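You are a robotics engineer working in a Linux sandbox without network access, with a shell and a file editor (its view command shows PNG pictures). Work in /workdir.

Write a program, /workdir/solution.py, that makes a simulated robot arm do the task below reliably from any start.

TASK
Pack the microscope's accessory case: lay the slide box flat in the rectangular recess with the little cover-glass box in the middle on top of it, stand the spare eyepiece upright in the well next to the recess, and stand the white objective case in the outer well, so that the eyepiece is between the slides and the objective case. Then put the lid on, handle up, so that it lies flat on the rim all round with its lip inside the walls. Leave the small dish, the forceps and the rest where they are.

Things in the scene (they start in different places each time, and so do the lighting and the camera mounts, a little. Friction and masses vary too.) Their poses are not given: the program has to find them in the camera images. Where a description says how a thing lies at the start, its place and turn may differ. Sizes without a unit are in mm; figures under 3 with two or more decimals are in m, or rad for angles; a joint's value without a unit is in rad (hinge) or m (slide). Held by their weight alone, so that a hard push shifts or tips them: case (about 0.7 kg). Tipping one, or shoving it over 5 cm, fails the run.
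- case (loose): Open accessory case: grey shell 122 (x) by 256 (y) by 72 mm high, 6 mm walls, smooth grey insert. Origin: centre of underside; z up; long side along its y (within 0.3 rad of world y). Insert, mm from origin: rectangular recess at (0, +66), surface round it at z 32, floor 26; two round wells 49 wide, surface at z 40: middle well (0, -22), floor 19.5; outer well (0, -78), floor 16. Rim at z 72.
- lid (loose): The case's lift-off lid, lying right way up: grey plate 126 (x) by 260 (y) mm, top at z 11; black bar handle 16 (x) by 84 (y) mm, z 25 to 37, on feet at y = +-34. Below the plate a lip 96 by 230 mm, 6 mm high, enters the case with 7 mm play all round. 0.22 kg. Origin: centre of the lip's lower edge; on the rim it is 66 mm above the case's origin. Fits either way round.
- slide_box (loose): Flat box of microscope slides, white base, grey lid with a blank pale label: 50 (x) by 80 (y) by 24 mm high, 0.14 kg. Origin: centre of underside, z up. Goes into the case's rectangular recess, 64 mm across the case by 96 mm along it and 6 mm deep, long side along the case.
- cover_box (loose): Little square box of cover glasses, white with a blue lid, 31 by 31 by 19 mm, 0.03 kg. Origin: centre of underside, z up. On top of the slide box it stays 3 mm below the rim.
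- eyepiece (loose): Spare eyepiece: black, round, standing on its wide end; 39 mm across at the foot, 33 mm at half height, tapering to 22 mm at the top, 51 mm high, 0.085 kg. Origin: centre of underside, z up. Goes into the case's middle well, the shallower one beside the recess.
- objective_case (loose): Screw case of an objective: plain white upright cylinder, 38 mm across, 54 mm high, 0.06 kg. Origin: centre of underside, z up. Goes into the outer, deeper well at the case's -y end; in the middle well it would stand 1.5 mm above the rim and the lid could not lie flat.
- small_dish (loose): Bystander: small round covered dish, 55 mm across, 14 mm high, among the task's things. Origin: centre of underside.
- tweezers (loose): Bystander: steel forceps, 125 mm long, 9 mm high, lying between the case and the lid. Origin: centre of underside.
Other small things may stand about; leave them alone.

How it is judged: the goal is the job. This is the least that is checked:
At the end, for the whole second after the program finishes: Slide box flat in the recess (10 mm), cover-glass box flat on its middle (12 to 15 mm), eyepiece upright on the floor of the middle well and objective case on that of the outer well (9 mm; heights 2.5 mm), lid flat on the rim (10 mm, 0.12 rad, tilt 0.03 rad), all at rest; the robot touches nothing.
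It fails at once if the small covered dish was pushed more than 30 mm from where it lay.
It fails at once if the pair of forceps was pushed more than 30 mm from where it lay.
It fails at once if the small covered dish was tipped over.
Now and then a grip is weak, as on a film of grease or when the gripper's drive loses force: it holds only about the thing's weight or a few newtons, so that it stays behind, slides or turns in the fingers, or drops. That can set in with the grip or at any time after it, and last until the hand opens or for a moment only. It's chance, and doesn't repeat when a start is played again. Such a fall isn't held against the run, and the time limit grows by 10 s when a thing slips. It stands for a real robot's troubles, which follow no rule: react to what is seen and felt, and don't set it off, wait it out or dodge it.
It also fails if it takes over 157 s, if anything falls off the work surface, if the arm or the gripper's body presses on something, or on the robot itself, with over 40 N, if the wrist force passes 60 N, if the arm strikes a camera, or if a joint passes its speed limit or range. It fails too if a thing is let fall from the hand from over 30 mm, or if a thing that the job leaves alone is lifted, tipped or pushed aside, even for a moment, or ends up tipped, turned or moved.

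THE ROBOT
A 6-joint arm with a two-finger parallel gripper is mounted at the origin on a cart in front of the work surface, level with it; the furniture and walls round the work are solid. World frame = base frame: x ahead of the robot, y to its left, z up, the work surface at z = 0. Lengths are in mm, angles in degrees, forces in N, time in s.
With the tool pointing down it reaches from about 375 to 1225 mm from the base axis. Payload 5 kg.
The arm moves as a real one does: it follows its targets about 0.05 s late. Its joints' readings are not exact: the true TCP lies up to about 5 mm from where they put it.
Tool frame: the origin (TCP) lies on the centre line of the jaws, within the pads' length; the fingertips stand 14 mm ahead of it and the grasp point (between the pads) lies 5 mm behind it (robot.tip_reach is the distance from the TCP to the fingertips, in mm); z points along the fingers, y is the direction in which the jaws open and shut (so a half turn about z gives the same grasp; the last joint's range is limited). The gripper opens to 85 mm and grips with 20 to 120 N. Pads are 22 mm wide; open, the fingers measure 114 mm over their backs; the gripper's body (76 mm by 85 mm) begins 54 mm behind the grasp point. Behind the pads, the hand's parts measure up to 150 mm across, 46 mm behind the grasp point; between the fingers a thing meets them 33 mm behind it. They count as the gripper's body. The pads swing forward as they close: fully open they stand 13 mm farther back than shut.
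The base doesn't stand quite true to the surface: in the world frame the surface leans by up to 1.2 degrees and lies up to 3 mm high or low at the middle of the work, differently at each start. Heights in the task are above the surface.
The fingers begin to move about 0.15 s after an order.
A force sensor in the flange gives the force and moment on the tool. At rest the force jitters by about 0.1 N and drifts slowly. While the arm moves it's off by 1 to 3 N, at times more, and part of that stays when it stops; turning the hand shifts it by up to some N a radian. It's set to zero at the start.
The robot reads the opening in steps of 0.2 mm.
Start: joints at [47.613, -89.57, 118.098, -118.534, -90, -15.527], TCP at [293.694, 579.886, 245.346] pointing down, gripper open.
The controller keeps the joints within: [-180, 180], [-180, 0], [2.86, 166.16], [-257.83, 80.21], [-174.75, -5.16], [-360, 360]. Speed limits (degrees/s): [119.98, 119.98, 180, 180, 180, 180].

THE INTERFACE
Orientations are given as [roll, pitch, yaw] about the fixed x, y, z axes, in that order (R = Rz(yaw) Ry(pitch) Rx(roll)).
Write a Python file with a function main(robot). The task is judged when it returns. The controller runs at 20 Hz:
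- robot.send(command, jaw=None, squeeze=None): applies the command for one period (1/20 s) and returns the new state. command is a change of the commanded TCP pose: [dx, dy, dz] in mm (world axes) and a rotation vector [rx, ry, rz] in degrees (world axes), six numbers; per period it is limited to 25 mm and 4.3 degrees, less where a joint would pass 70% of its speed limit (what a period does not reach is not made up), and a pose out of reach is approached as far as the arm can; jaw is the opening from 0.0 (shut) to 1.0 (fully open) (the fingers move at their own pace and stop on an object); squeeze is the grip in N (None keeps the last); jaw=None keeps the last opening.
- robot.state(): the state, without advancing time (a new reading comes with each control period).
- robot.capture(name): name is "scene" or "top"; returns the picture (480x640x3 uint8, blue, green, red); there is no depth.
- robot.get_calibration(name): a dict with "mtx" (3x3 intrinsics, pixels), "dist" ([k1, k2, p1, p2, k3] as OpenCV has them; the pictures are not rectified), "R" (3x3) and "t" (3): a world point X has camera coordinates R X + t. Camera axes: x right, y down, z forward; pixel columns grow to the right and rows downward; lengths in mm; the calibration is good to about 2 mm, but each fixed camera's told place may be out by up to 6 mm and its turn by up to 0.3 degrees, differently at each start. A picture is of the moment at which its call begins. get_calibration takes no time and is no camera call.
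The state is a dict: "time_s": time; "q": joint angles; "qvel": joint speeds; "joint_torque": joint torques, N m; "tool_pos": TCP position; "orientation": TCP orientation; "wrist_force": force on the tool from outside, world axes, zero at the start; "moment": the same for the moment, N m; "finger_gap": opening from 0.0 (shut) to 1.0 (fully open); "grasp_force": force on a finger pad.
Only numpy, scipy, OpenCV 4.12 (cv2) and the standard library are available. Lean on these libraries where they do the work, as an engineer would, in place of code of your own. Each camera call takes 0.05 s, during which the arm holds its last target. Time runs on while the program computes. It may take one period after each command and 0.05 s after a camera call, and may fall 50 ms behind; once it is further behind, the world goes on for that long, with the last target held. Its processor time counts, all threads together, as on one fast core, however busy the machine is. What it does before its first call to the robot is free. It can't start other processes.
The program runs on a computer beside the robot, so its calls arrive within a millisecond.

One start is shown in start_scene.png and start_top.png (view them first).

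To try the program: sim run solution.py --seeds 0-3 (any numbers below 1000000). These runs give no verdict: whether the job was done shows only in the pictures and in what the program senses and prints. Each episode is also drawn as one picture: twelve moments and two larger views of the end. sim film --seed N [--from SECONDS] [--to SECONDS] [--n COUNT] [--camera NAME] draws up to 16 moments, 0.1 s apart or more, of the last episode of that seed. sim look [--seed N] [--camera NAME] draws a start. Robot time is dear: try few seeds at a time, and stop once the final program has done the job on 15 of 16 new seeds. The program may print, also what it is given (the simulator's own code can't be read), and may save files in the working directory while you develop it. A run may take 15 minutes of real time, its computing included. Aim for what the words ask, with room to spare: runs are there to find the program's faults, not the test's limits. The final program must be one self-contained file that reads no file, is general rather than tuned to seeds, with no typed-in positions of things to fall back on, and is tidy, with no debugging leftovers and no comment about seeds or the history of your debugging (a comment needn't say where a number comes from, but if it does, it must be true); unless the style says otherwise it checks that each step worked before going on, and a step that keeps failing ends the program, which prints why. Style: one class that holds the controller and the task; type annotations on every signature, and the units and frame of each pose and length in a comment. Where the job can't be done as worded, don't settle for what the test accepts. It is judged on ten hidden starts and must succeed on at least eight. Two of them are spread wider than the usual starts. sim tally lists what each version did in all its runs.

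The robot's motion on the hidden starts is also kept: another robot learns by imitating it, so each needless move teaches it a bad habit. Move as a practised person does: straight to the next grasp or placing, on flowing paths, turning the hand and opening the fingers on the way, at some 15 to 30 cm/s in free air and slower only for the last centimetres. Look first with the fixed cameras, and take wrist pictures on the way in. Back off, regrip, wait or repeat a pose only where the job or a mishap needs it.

View /workdir/start_scene.png

View /workdir/start_top.png

```bash
cd /workdir; ls -la; sim --help; sim run --help; sim look --help; sim film --help; nproc; python3 -V
```

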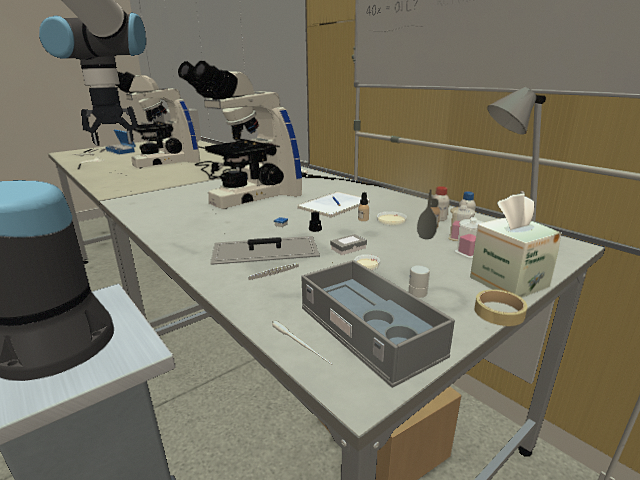

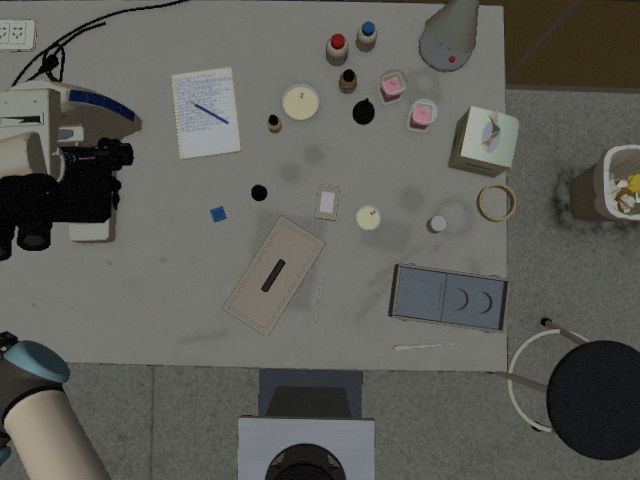

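```text
total 940
drwxr-xr-x  3 agent agent   4096 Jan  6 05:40 .
drwxr-xr-x 23 root  root    4096 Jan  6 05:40 ..
drwxr-xr-x  2 agent agent   4096 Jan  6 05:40 pics
-rw-r--r--  1 agent agent 471928 Jan  1  1970 start_scene.png
-rw-r--r--  1 agent agent 473686 Jan  1  1970 start_top.png
usage: sim [-h] {run,look,film,tally} ...

positional arguments:
  {run,look,film,tally}

options:
  -h, --help            show this help message and exit
usage: sim run [-h] [--seeds SEEDS] [--film] program

positional arguments:
  program

options:
  -h, --help     show this help message and exit
  --seeds SEEDS
  --film
usage: sim look [-h] [--seed SEED] [--camera CAMERA]

options:
  -h, --help       show this help message and exit
  --seed SEED
  --camera CAMERA
usage: sim film [-h] [--seed SEED] [--from START] [--to STOP] [--n N]
                [--camera CAMERA]

options:
  -h, --help       show this help message and exit
  --seed SEED
  --from START
  --to STOP
  --n N
  --camera CAMERA
4
Python 3.13.15
```

```bash
cd /workdir; mkdir -p data; cat > grab.py <<'E'
import numpy as np, cv2, pickle, time, os
def main(robot):
    d={}
    for n in ("top","scene"):
        d[n]=[robot.capture(n) for _ in range(3)]; d[n+"_cal"]=robot.get_calibration(n)
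    d["state"]=robot.state()
    k=len(os.listdir("data"))
    pickle.dump(d,open(f"data/s{k}.pkl","wb"))
    print(k,d["top_cal"],d["scene_cal"],d["state"],robot.tip_reach,[a for a in dir(robot) if a[0]!='_'])
E
time sim run grab.py --seeds 0; ls data pics; sim look --seed 1; sim tally
```

```text
seed 0: ran (1.6 s)
  peaks (forces smoothed over 0.04 s; joint_speed as a share of its limit): {'wrist_N': 0.03, 'joint_speed': 0.0}
  printed:
    0 {'mtx': array([[567.27559494,   0.        , 315.48958749],
           [  0.        , 567.27559494, 239.67495256],
           [  0.        ,   0.        ,   1.        ]]), 'dist': array([-0.06262364,  0.        ,  0.        ,  0.        ,  0.        ]), 'R': array([[ 0.00266895, -0.99995264, -0.00935917],
           [-0.99587087, -0.00180854, -0.0907631 ],
           [ 0.09074187,  0.00956277, -0.99582853]]), 't': array([  -3.62139322,  584.25470706, 1301.09885247])} {'mtx': array([[401.81884218,   0.        , 317.5447957 ],
           [  0.        , 401.81884218, 243.73683205],
           [  0.        ,   0.        ,   1.        ]]), 'dist': array([-0.04379316,  0.        ,  0.        ,  0.        ,  0.        ]), 'R': array([[ 0.77826188, -0.62680641, -0.03771177],
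           [-0.26056359, -0.26771487, -0.92759655],
           [ 0.57132746,  0.73173935, -0.37167521]]), 't': array([-453.81365701,  172.90103424,  677.14700274])} {'time_s': 0.3, 'q': array([  47.613655  ,  -89.56992357,  118.09860391, -118.53342239,
            -90.00074057,  -15.52715783]), 'qvel': array([-0.00668444,  0.05211048, -0.007431  , -0.02367954, -0.01619517,
            0.00948915]), 'joint_torque': array([-8.18056549e-02, -4.27261978e+01, -4.13200691e+01, -4.07366255e+00,
            1.92089914e-02, -3.53408938e-03]), 'tool_pos': array([293.68357259, 579.8850769 , 245.3338589 ]), 'orientation': array([ 1.79998017e+02, -4.37072975e-03,  6.31408129e+01]), 'wrist_force': array([-0.12108587, -0.02209687, -0.06869957]), 'moment': array([ 0.00853138,  0.01207156, -0.01232218]), 'grasp_force': 0.0, 'finger_gap': 0.9995316159250586} 14.0 ['PlanningError', 'capture', 'get_calibration', 'send', 'state', 'tip_reach']
1 run
data:
s0.pkl

pics:
picture: /workdir/pics/look_1.png
version 1, grab.py: 1 runs, on seeds 0; peak wrist force 0 N, highest fall 0 mm, largest shift of a thing to be left alone 0 mm
The program as it stands hasn't run.

real	0m5.244s
user	0m0.019s
sys	0m0.004s
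```

```bash
cd /workdir; sed -i 's/    print(k.*/    print(k)/' grab.py; time sim run grab.py --seeds 1-15 | grep -v peaks | tr '\n' ' '; ls data pics
```

View /workdir/pics/look_1.png

```text
seed 1: ran (1.6 s)   printed:     1 seed 2: ran (1.6 s)   printed:     3 seed 3: ran (1.6 s)   printed:     2 seed 4: ran (1.6 s)   printed:     4 seed 5: ran (1.6 s)   printed:     5 seed 6: ran (1.6 s)   printed:     7 seed 7: ran (1.6 s)   printed:     6 seed 8: ran (1.6 s)   printed:     8 seed 9: ran (1.6 s)   printed:     9 seed 10: ran (1.6 s)   printed:     10 seed 11: ran (1.6 s)   printed:     11 seed 12: ran (1.6 s)   printed:     12 seed 13: ran (1.6 s)   printed:     13 seed 14: ran (1.6 s)   printed:     14 seed 15: ran (1.6 s)   printed:     15 15 run data:
s0.pkl
s1.pkl
s10.pkl
s11.pkl
s12.pkl
s13.pkl
s14.pkl
s15.pkl
s2.pkl
s3.pkl
s4.pkl
s5.pkl
s6.pkl
s7.pkl
s8.pkl
s9.pkl

pics:
look_1.png

real	0m18.600s
user	0m0.025s
sys	0m0.008s
```

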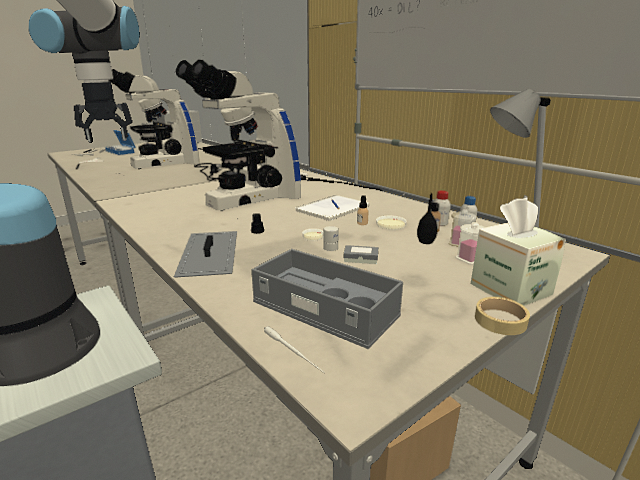

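```bash
cd /workdir; cd data; mv s2.pkl t; mv s3.pkl s2.pkl; mv t s3.pkl; mv s6.pkl t; mv s7.pkl s6.pkl; mv t s7.pkl; cd ..; cat > mont.py <<'E'
import pickle,cv2,numpy as np
D=[pickle.load(open(f"data/s{k}.pkl","rb")) for k in range(16)]
for n,(x0,y0,x1,y1) in dict(top=(150,110,550,380),scene=(140,170,540,410)).items():
  for h in range(2):
    ims=[cv2.resize(d[n][0][y0:y1,x0:x1],None,fx=1.6,fy=1.6,interpolation=cv2.INTER_CUBIC) for d in D[h*8:h*8+8]]+[0]
    ims[-1]=ims[0]*0
    cv2.imwrite(f"pics/m_{n}{h}.png",np.vstack([np.hstack(ims[i*3:i*3+3]) for i in range(3)]))
for d in D:
    print([ (np.round(-d[c]['R'].T@d[c]['t']),round(d[c]['mtx'][0,0]),d[c]['dist'][0].round(3)) for c in("top_cal","scene_cal")], np.std(d['top'][0].astype(float)-d['top'][1]).round(2), d['state']['tool_pos'].round())
E
python3 mont.py
```

View /workdir/pics/m_top0.png

View /workdir/pics/m_top1.png

View /workdir/pics/m_scene0.png

View /workdir/pics/m_scene1.png

```text
[(array([ 464.,  -15., 1349.]), 567, np.float64(-0.063)), (array([  11., -734.,  395.]), 402, np.float64(-0.044))] 2.98 [294. 580. 245.]
[(array([ 485.,   -9., 1343.]), 567, np.float64(-0.063)), (array([  34., -710.,  412.]), 402, np.float64(-0.044))] 3.02 [294. 580. 245.]
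[(array([ 445.,  -37., 1369.]), 567, np.float64(-0.063)), (array([   5., -735.,  396.]), 402, np.float64(-0.044))] 3.04 [294. 580. 245.]
[(array([ 438.,  -26., 1360.]), 567, np.float64(-0.063)), (array([   8., -720.,  395.]), 402, np.float64(-0.044))] 3.03 [294. 580. 245.]
[(array([ 481.,   -7., 1342.]), 567, np.float64(-0.063)), (array([  27., -705.,  436.]), 402, np.float64(-0.044))] 3.11 [294. 580. 245.]
[(array([ 439.,  -35., 1368.]), 567, np.float64(-0.063)), (array([  16., -708.,  390.]), 402, np.float64(-0.044))] 3.15 [294. 580. 245.]
[(array([ 466.,  -35., 1371.]), 567, np.float64(-0.063)), (array([  35., -702.,  434.]), 402, np.float64(-0.044))] 3.06 [294. 580. 245.]
[(array([ 451.,  -22., 1337.]), 567, np.float64(-0.063)), (array([  -6., -729.,  383.]), 402, np.float64(-0.044))] 3.06 [294. 580. 245.]
[(array([ 448.,   -3., 1361.]), 567, np.float64(-0.063)), (array([  -1., -711.,  426.]), 402, np.float64(-0.044))] 3.12 [294. 580. 245.]
[(array([ 454.,   -7., 1368.]), 567, np.float64(-0.063)), (array([  14., -694.,  412.]), 402, np.float64(-0.044))] 3.07 [294. 580. 245.]
[(array([ 471.,  -26., 1375.]), 567, np.float64(-0.063)), (array([   4., -711.,  403.]), 402, np.float64(-0.044))] 2.89 [294. 580. 245.]
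[(array([ 430.,   -5., 1335.]), 567, np.float64(-0.063)), (array([  -5., -703.,  418.]), 402, np.float64(-0.044))] 3.06 [294. 580. 245.]
[(array([ 427.,   -7., 1370.]), 567, np.float64(-0.063)), (array([  21., -710.,  416.]), 402, np.float64(-0.044))] 3.12 [294. 580. 245.]
[(array([ 480.,  -34., 1349.]), 567, np.float64(-0.063)), (array([  21., -715.,  405.]), 402, np.float64(-0.044))] 2.88 [294. 580. 245.]
[(array([ 427.,   -7., 1338.]), 567, np.float64(-0.063)), (array([  13., -711.,  399.]), 402, np.float64(-0.044))] 2.97 [294. 580. 245.]
[(array([ 439.,  -49., 1335.]), 567, np.float64(-0.063)), (array([  -9., -721.,  381.]), 402, np.float64(-0.044))] 2.88 [294. 580. 245.]
```

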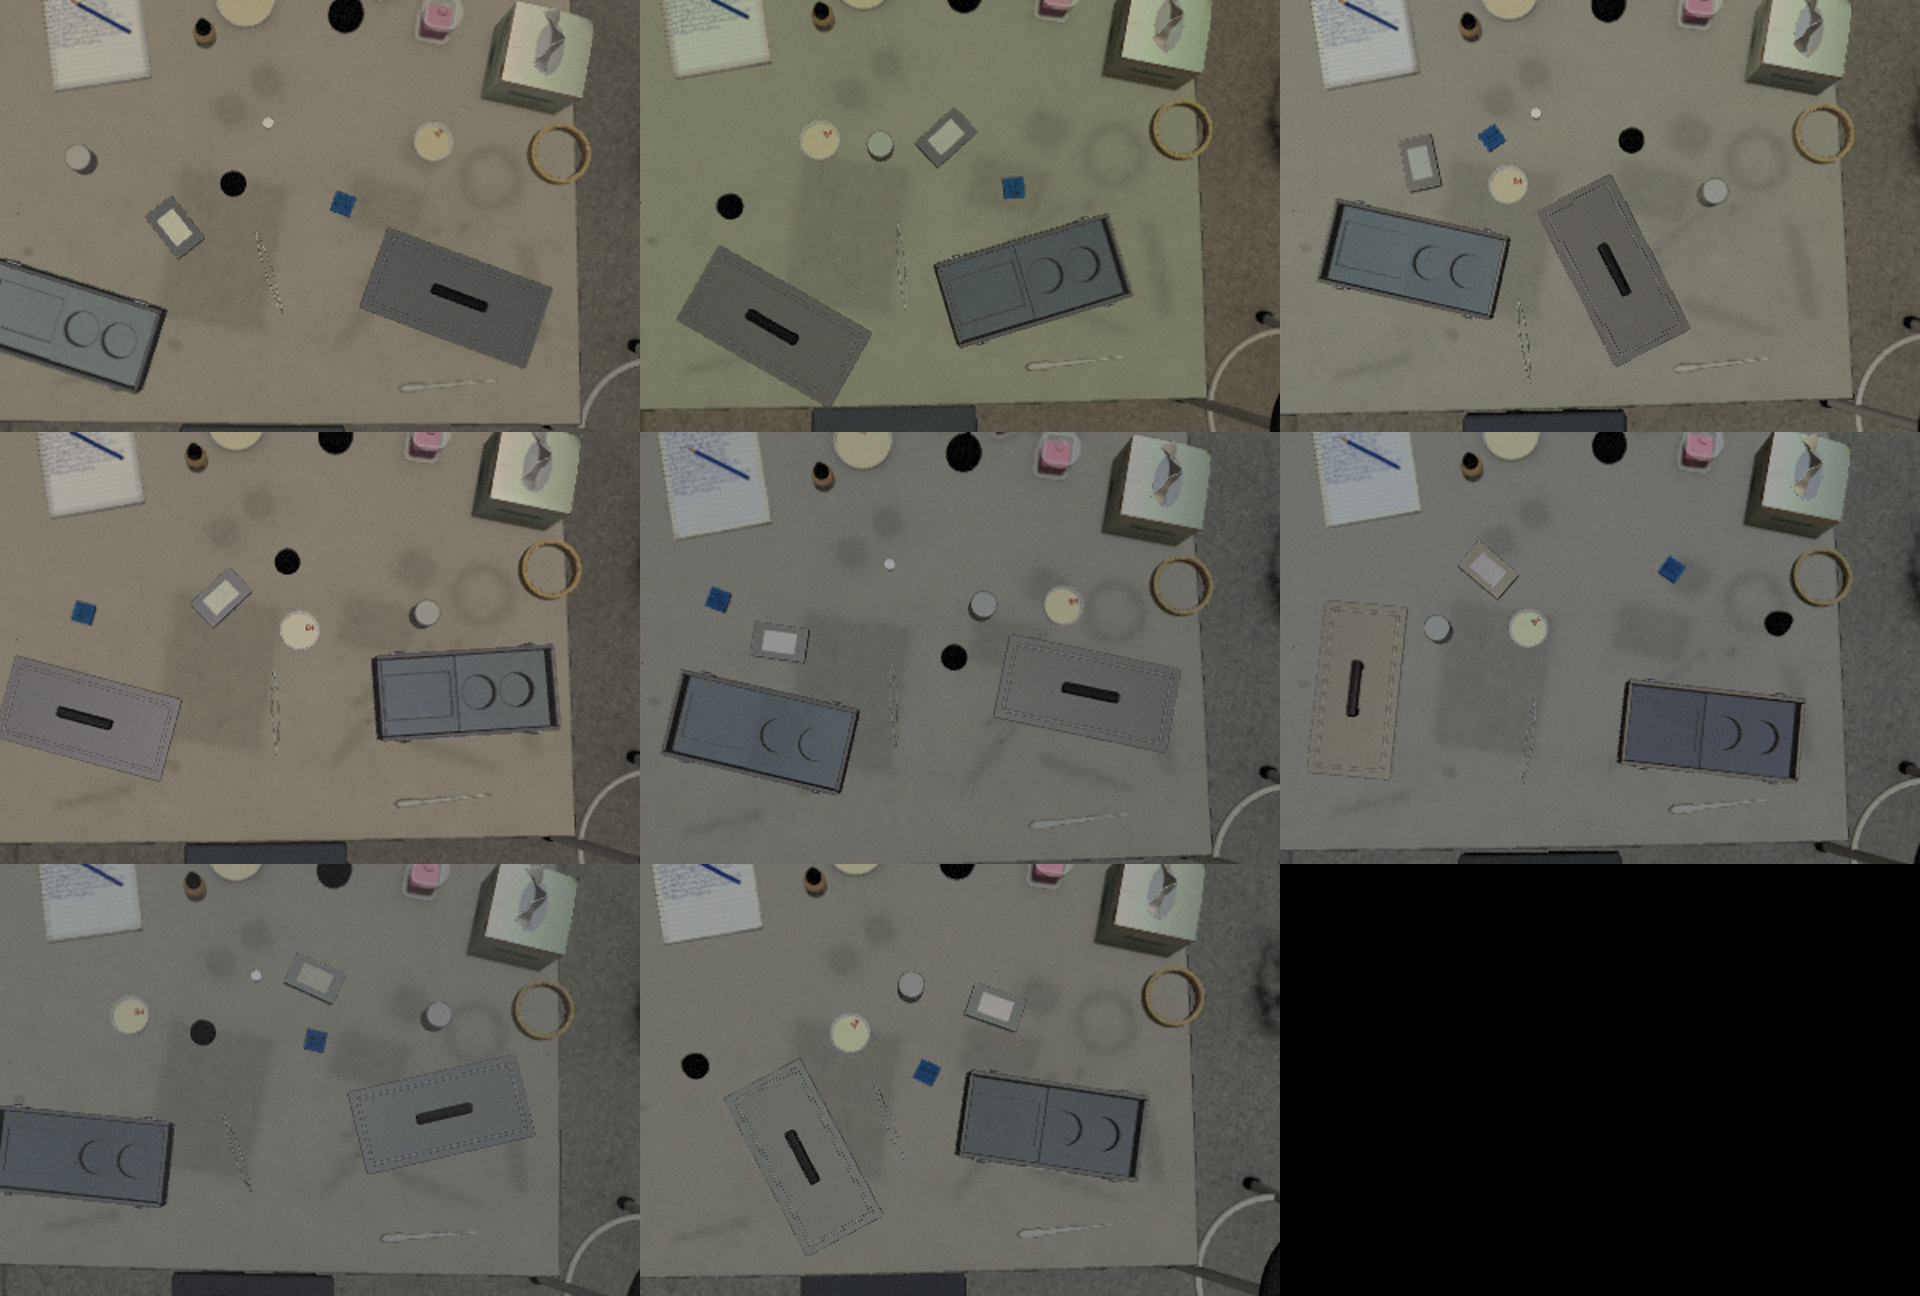

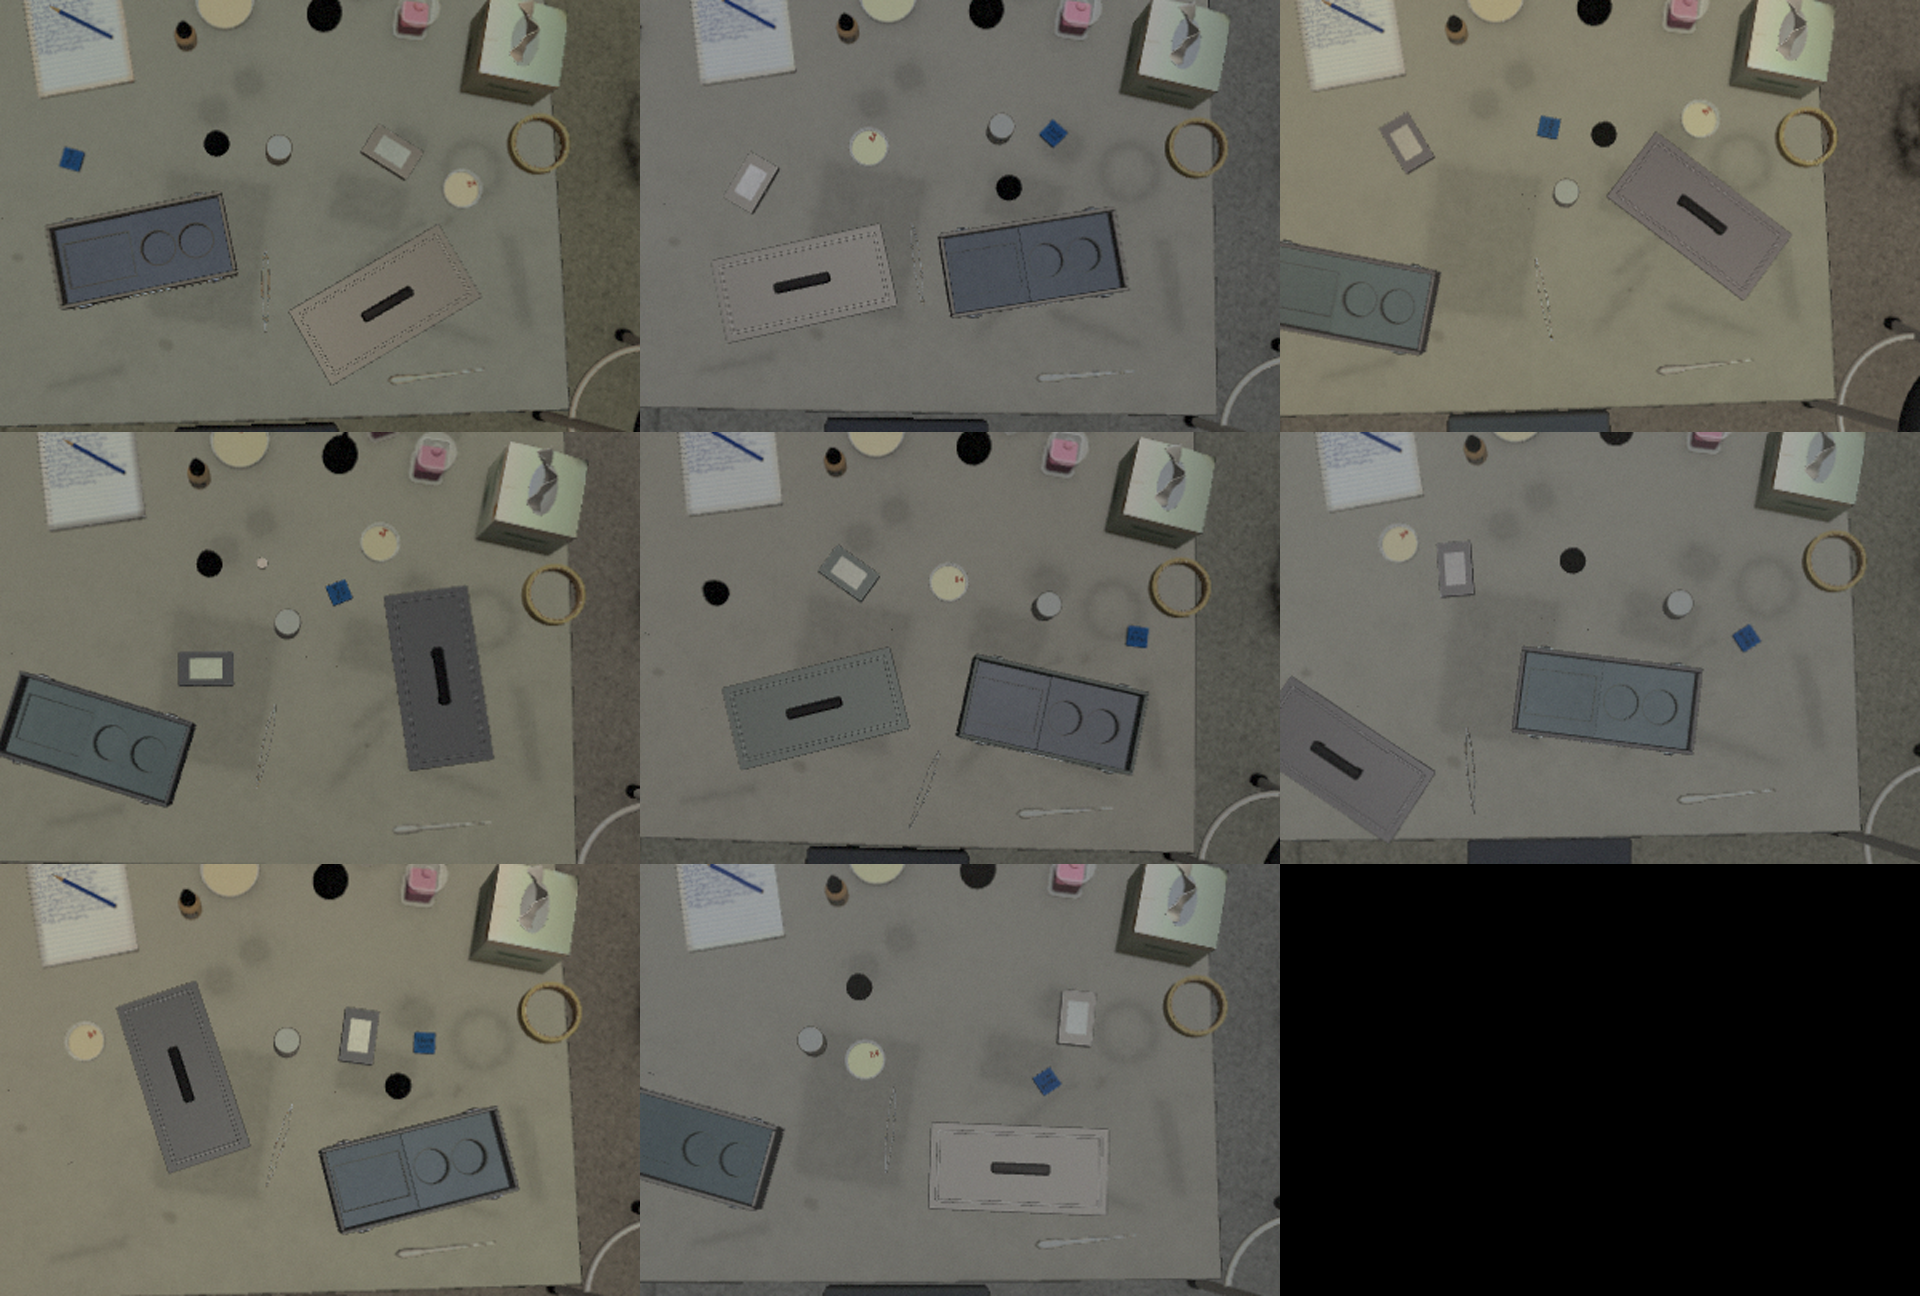

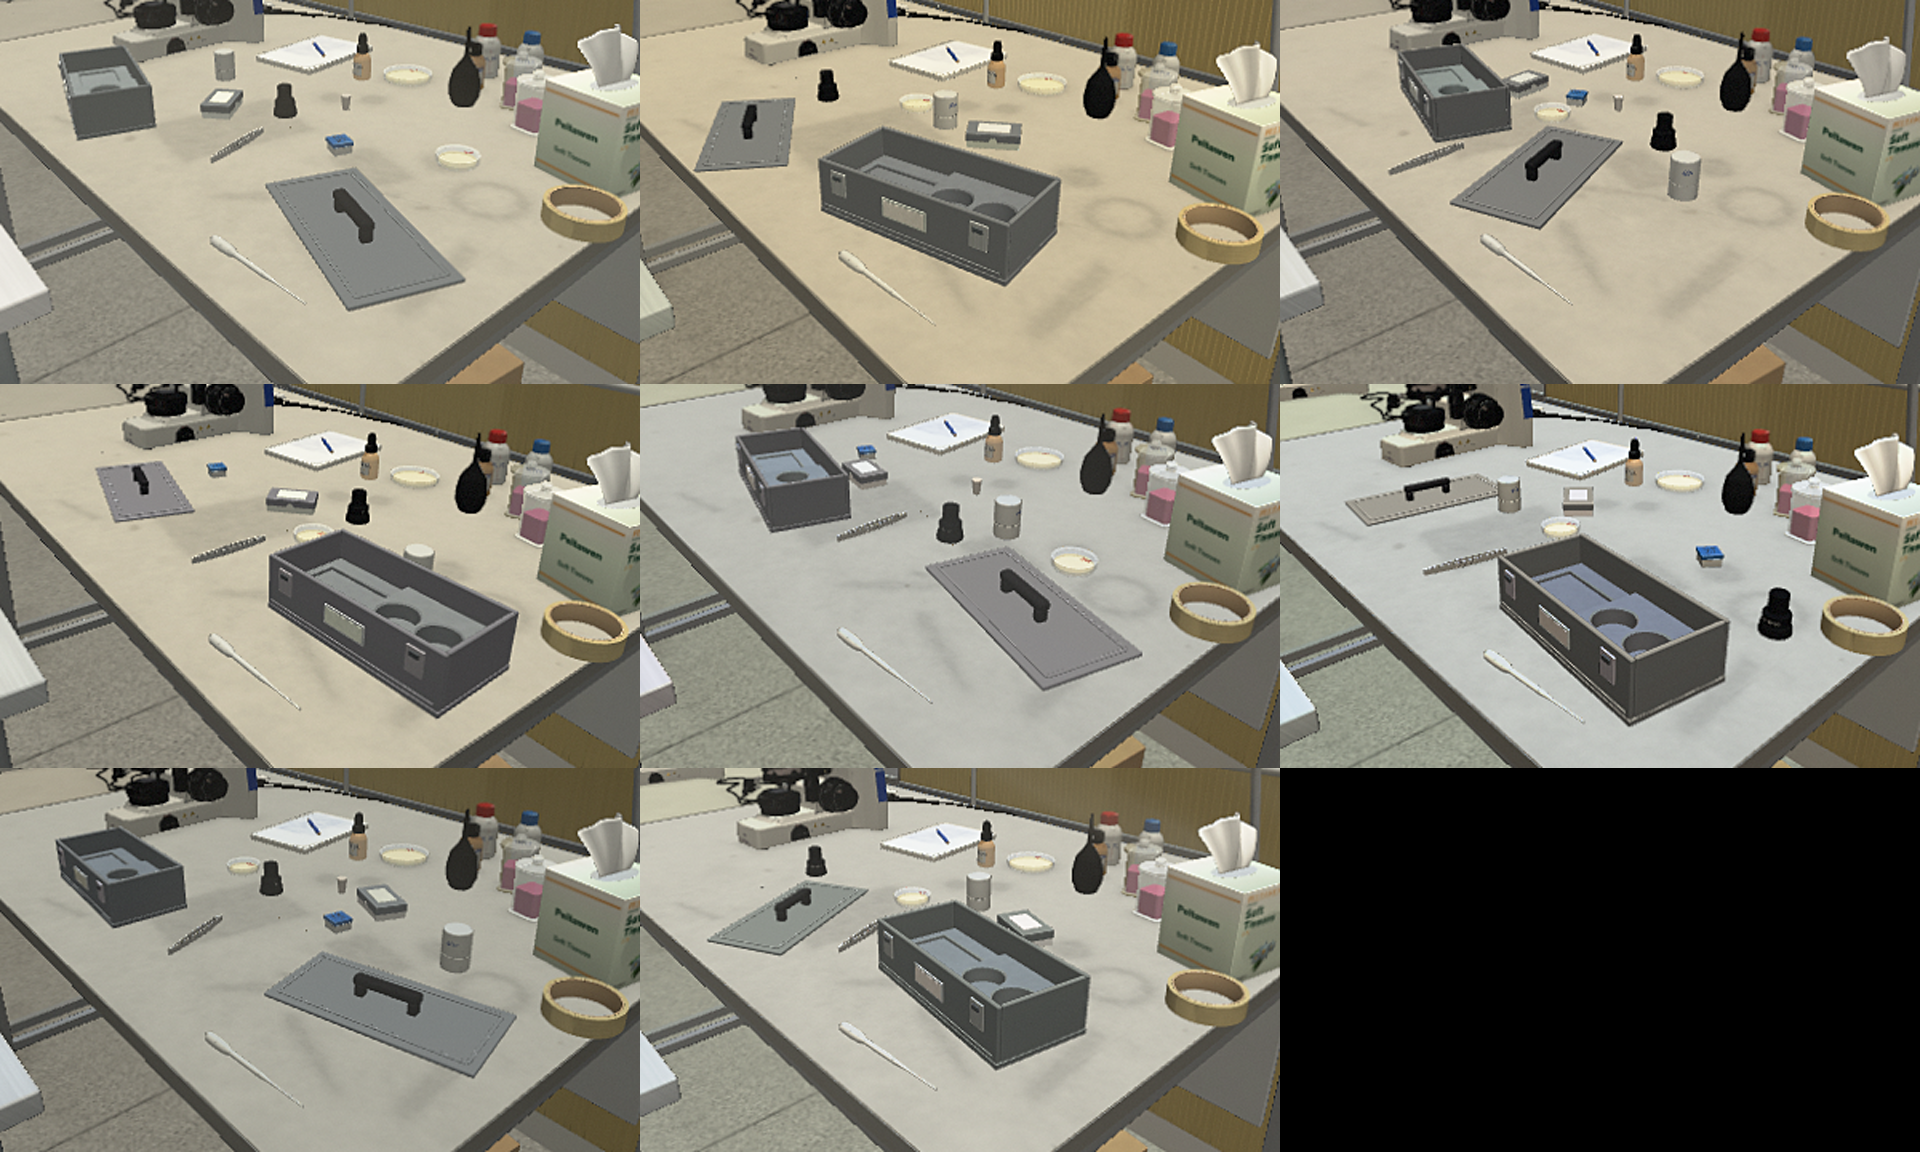

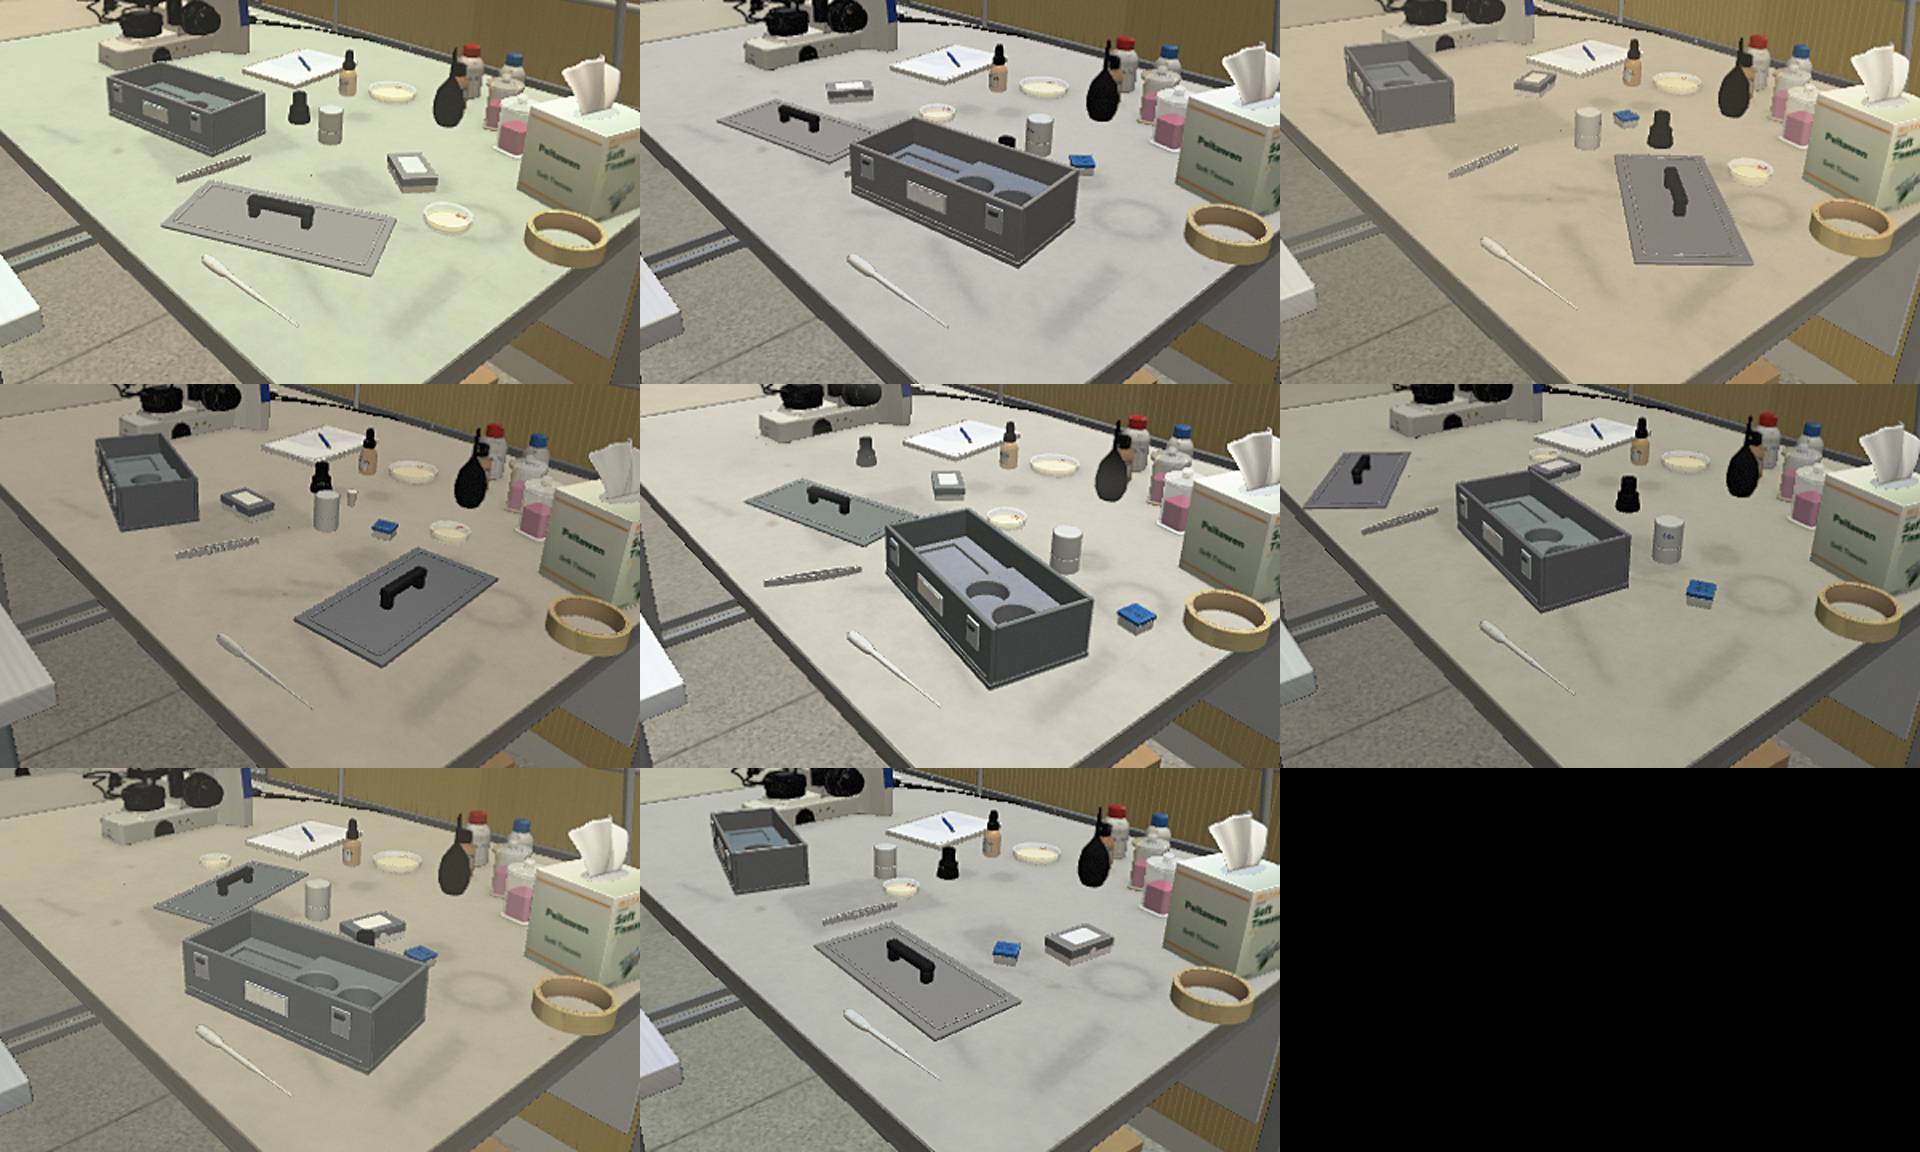

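```bash
cd /workdir; cat > z.py <<'E'
import pickle,cv2,numpy as np
D=[pickle.load(open(f"data/s{k}.pkl","rb")) for k in range(16)]
def z(k,n,b,f,g=1):
    im=np.mean(D[k][n],0)[b[1]:b[3],b[0]:b[2]]*g
    return cv2.resize(im,None,fx=f,fy=f,interpolation=cv2.INTER_CUBIC).clip(0,255).astype(np.uint8)
cv2.imwrite("pics/z.png",np.vstack([z(3,'top',(190,170,510,320),6,1.5),z(11,'scene',(180,190,500,350),6,1.3)]))
def fk(q,p):
    d1,a2,a3,d4,d5,d6=p; T=np.diag([-1.,-1,1,1]);out=[]
    for th,d,a,al in zip(np.radians(q),[d1,0,0,d4,d5,d6],[0,-a2,-a3,0,0,0],np.radians([90,0,0,90,-90,0])):
        c,s,ca,sa=np.cos(th),np.sin(th),np.cos(al),np.sin(al)
        T=T@np.array([[c,-s*ca,s*sa,a*c],[s,c*ca,-c*sa,a*s],[0,sa,ca,d],[0,0,0,1]]);out.append(T[:3,3].round(1))
    return out,T.round(3)
q=D[0]['state']['q']
print(fk(q,(180.7,612.7,571.55,174.15,119.85,116.55)))
E
python3 z.py
```

View /workdir/pics/z.png

```text
([array([  0. ,   0. , 180.7]), array([  3.1,   3.4, 793.4]), array([341.6, 374.3, 520.4]), array([213. , 491.7, 520.4]), array([293.8, 580.2, 520.4]), array([293.8, 580.2, 403.9])], array([[ 8.92000e-01, -4.52000e-01,  0.00000e+00,  2.93785e+02],
       [-4.52000e-01, -8.92000e-01,  0.00000e+00,  5.80222e+02],
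       [ 0.00000e+00, -0.00000e+00, -1.00000e+00,  4.03871e+02],
       [ 0.00000e+00,  0.00000e+00,  0.00000e+00,  1.00000e+00]]))
```

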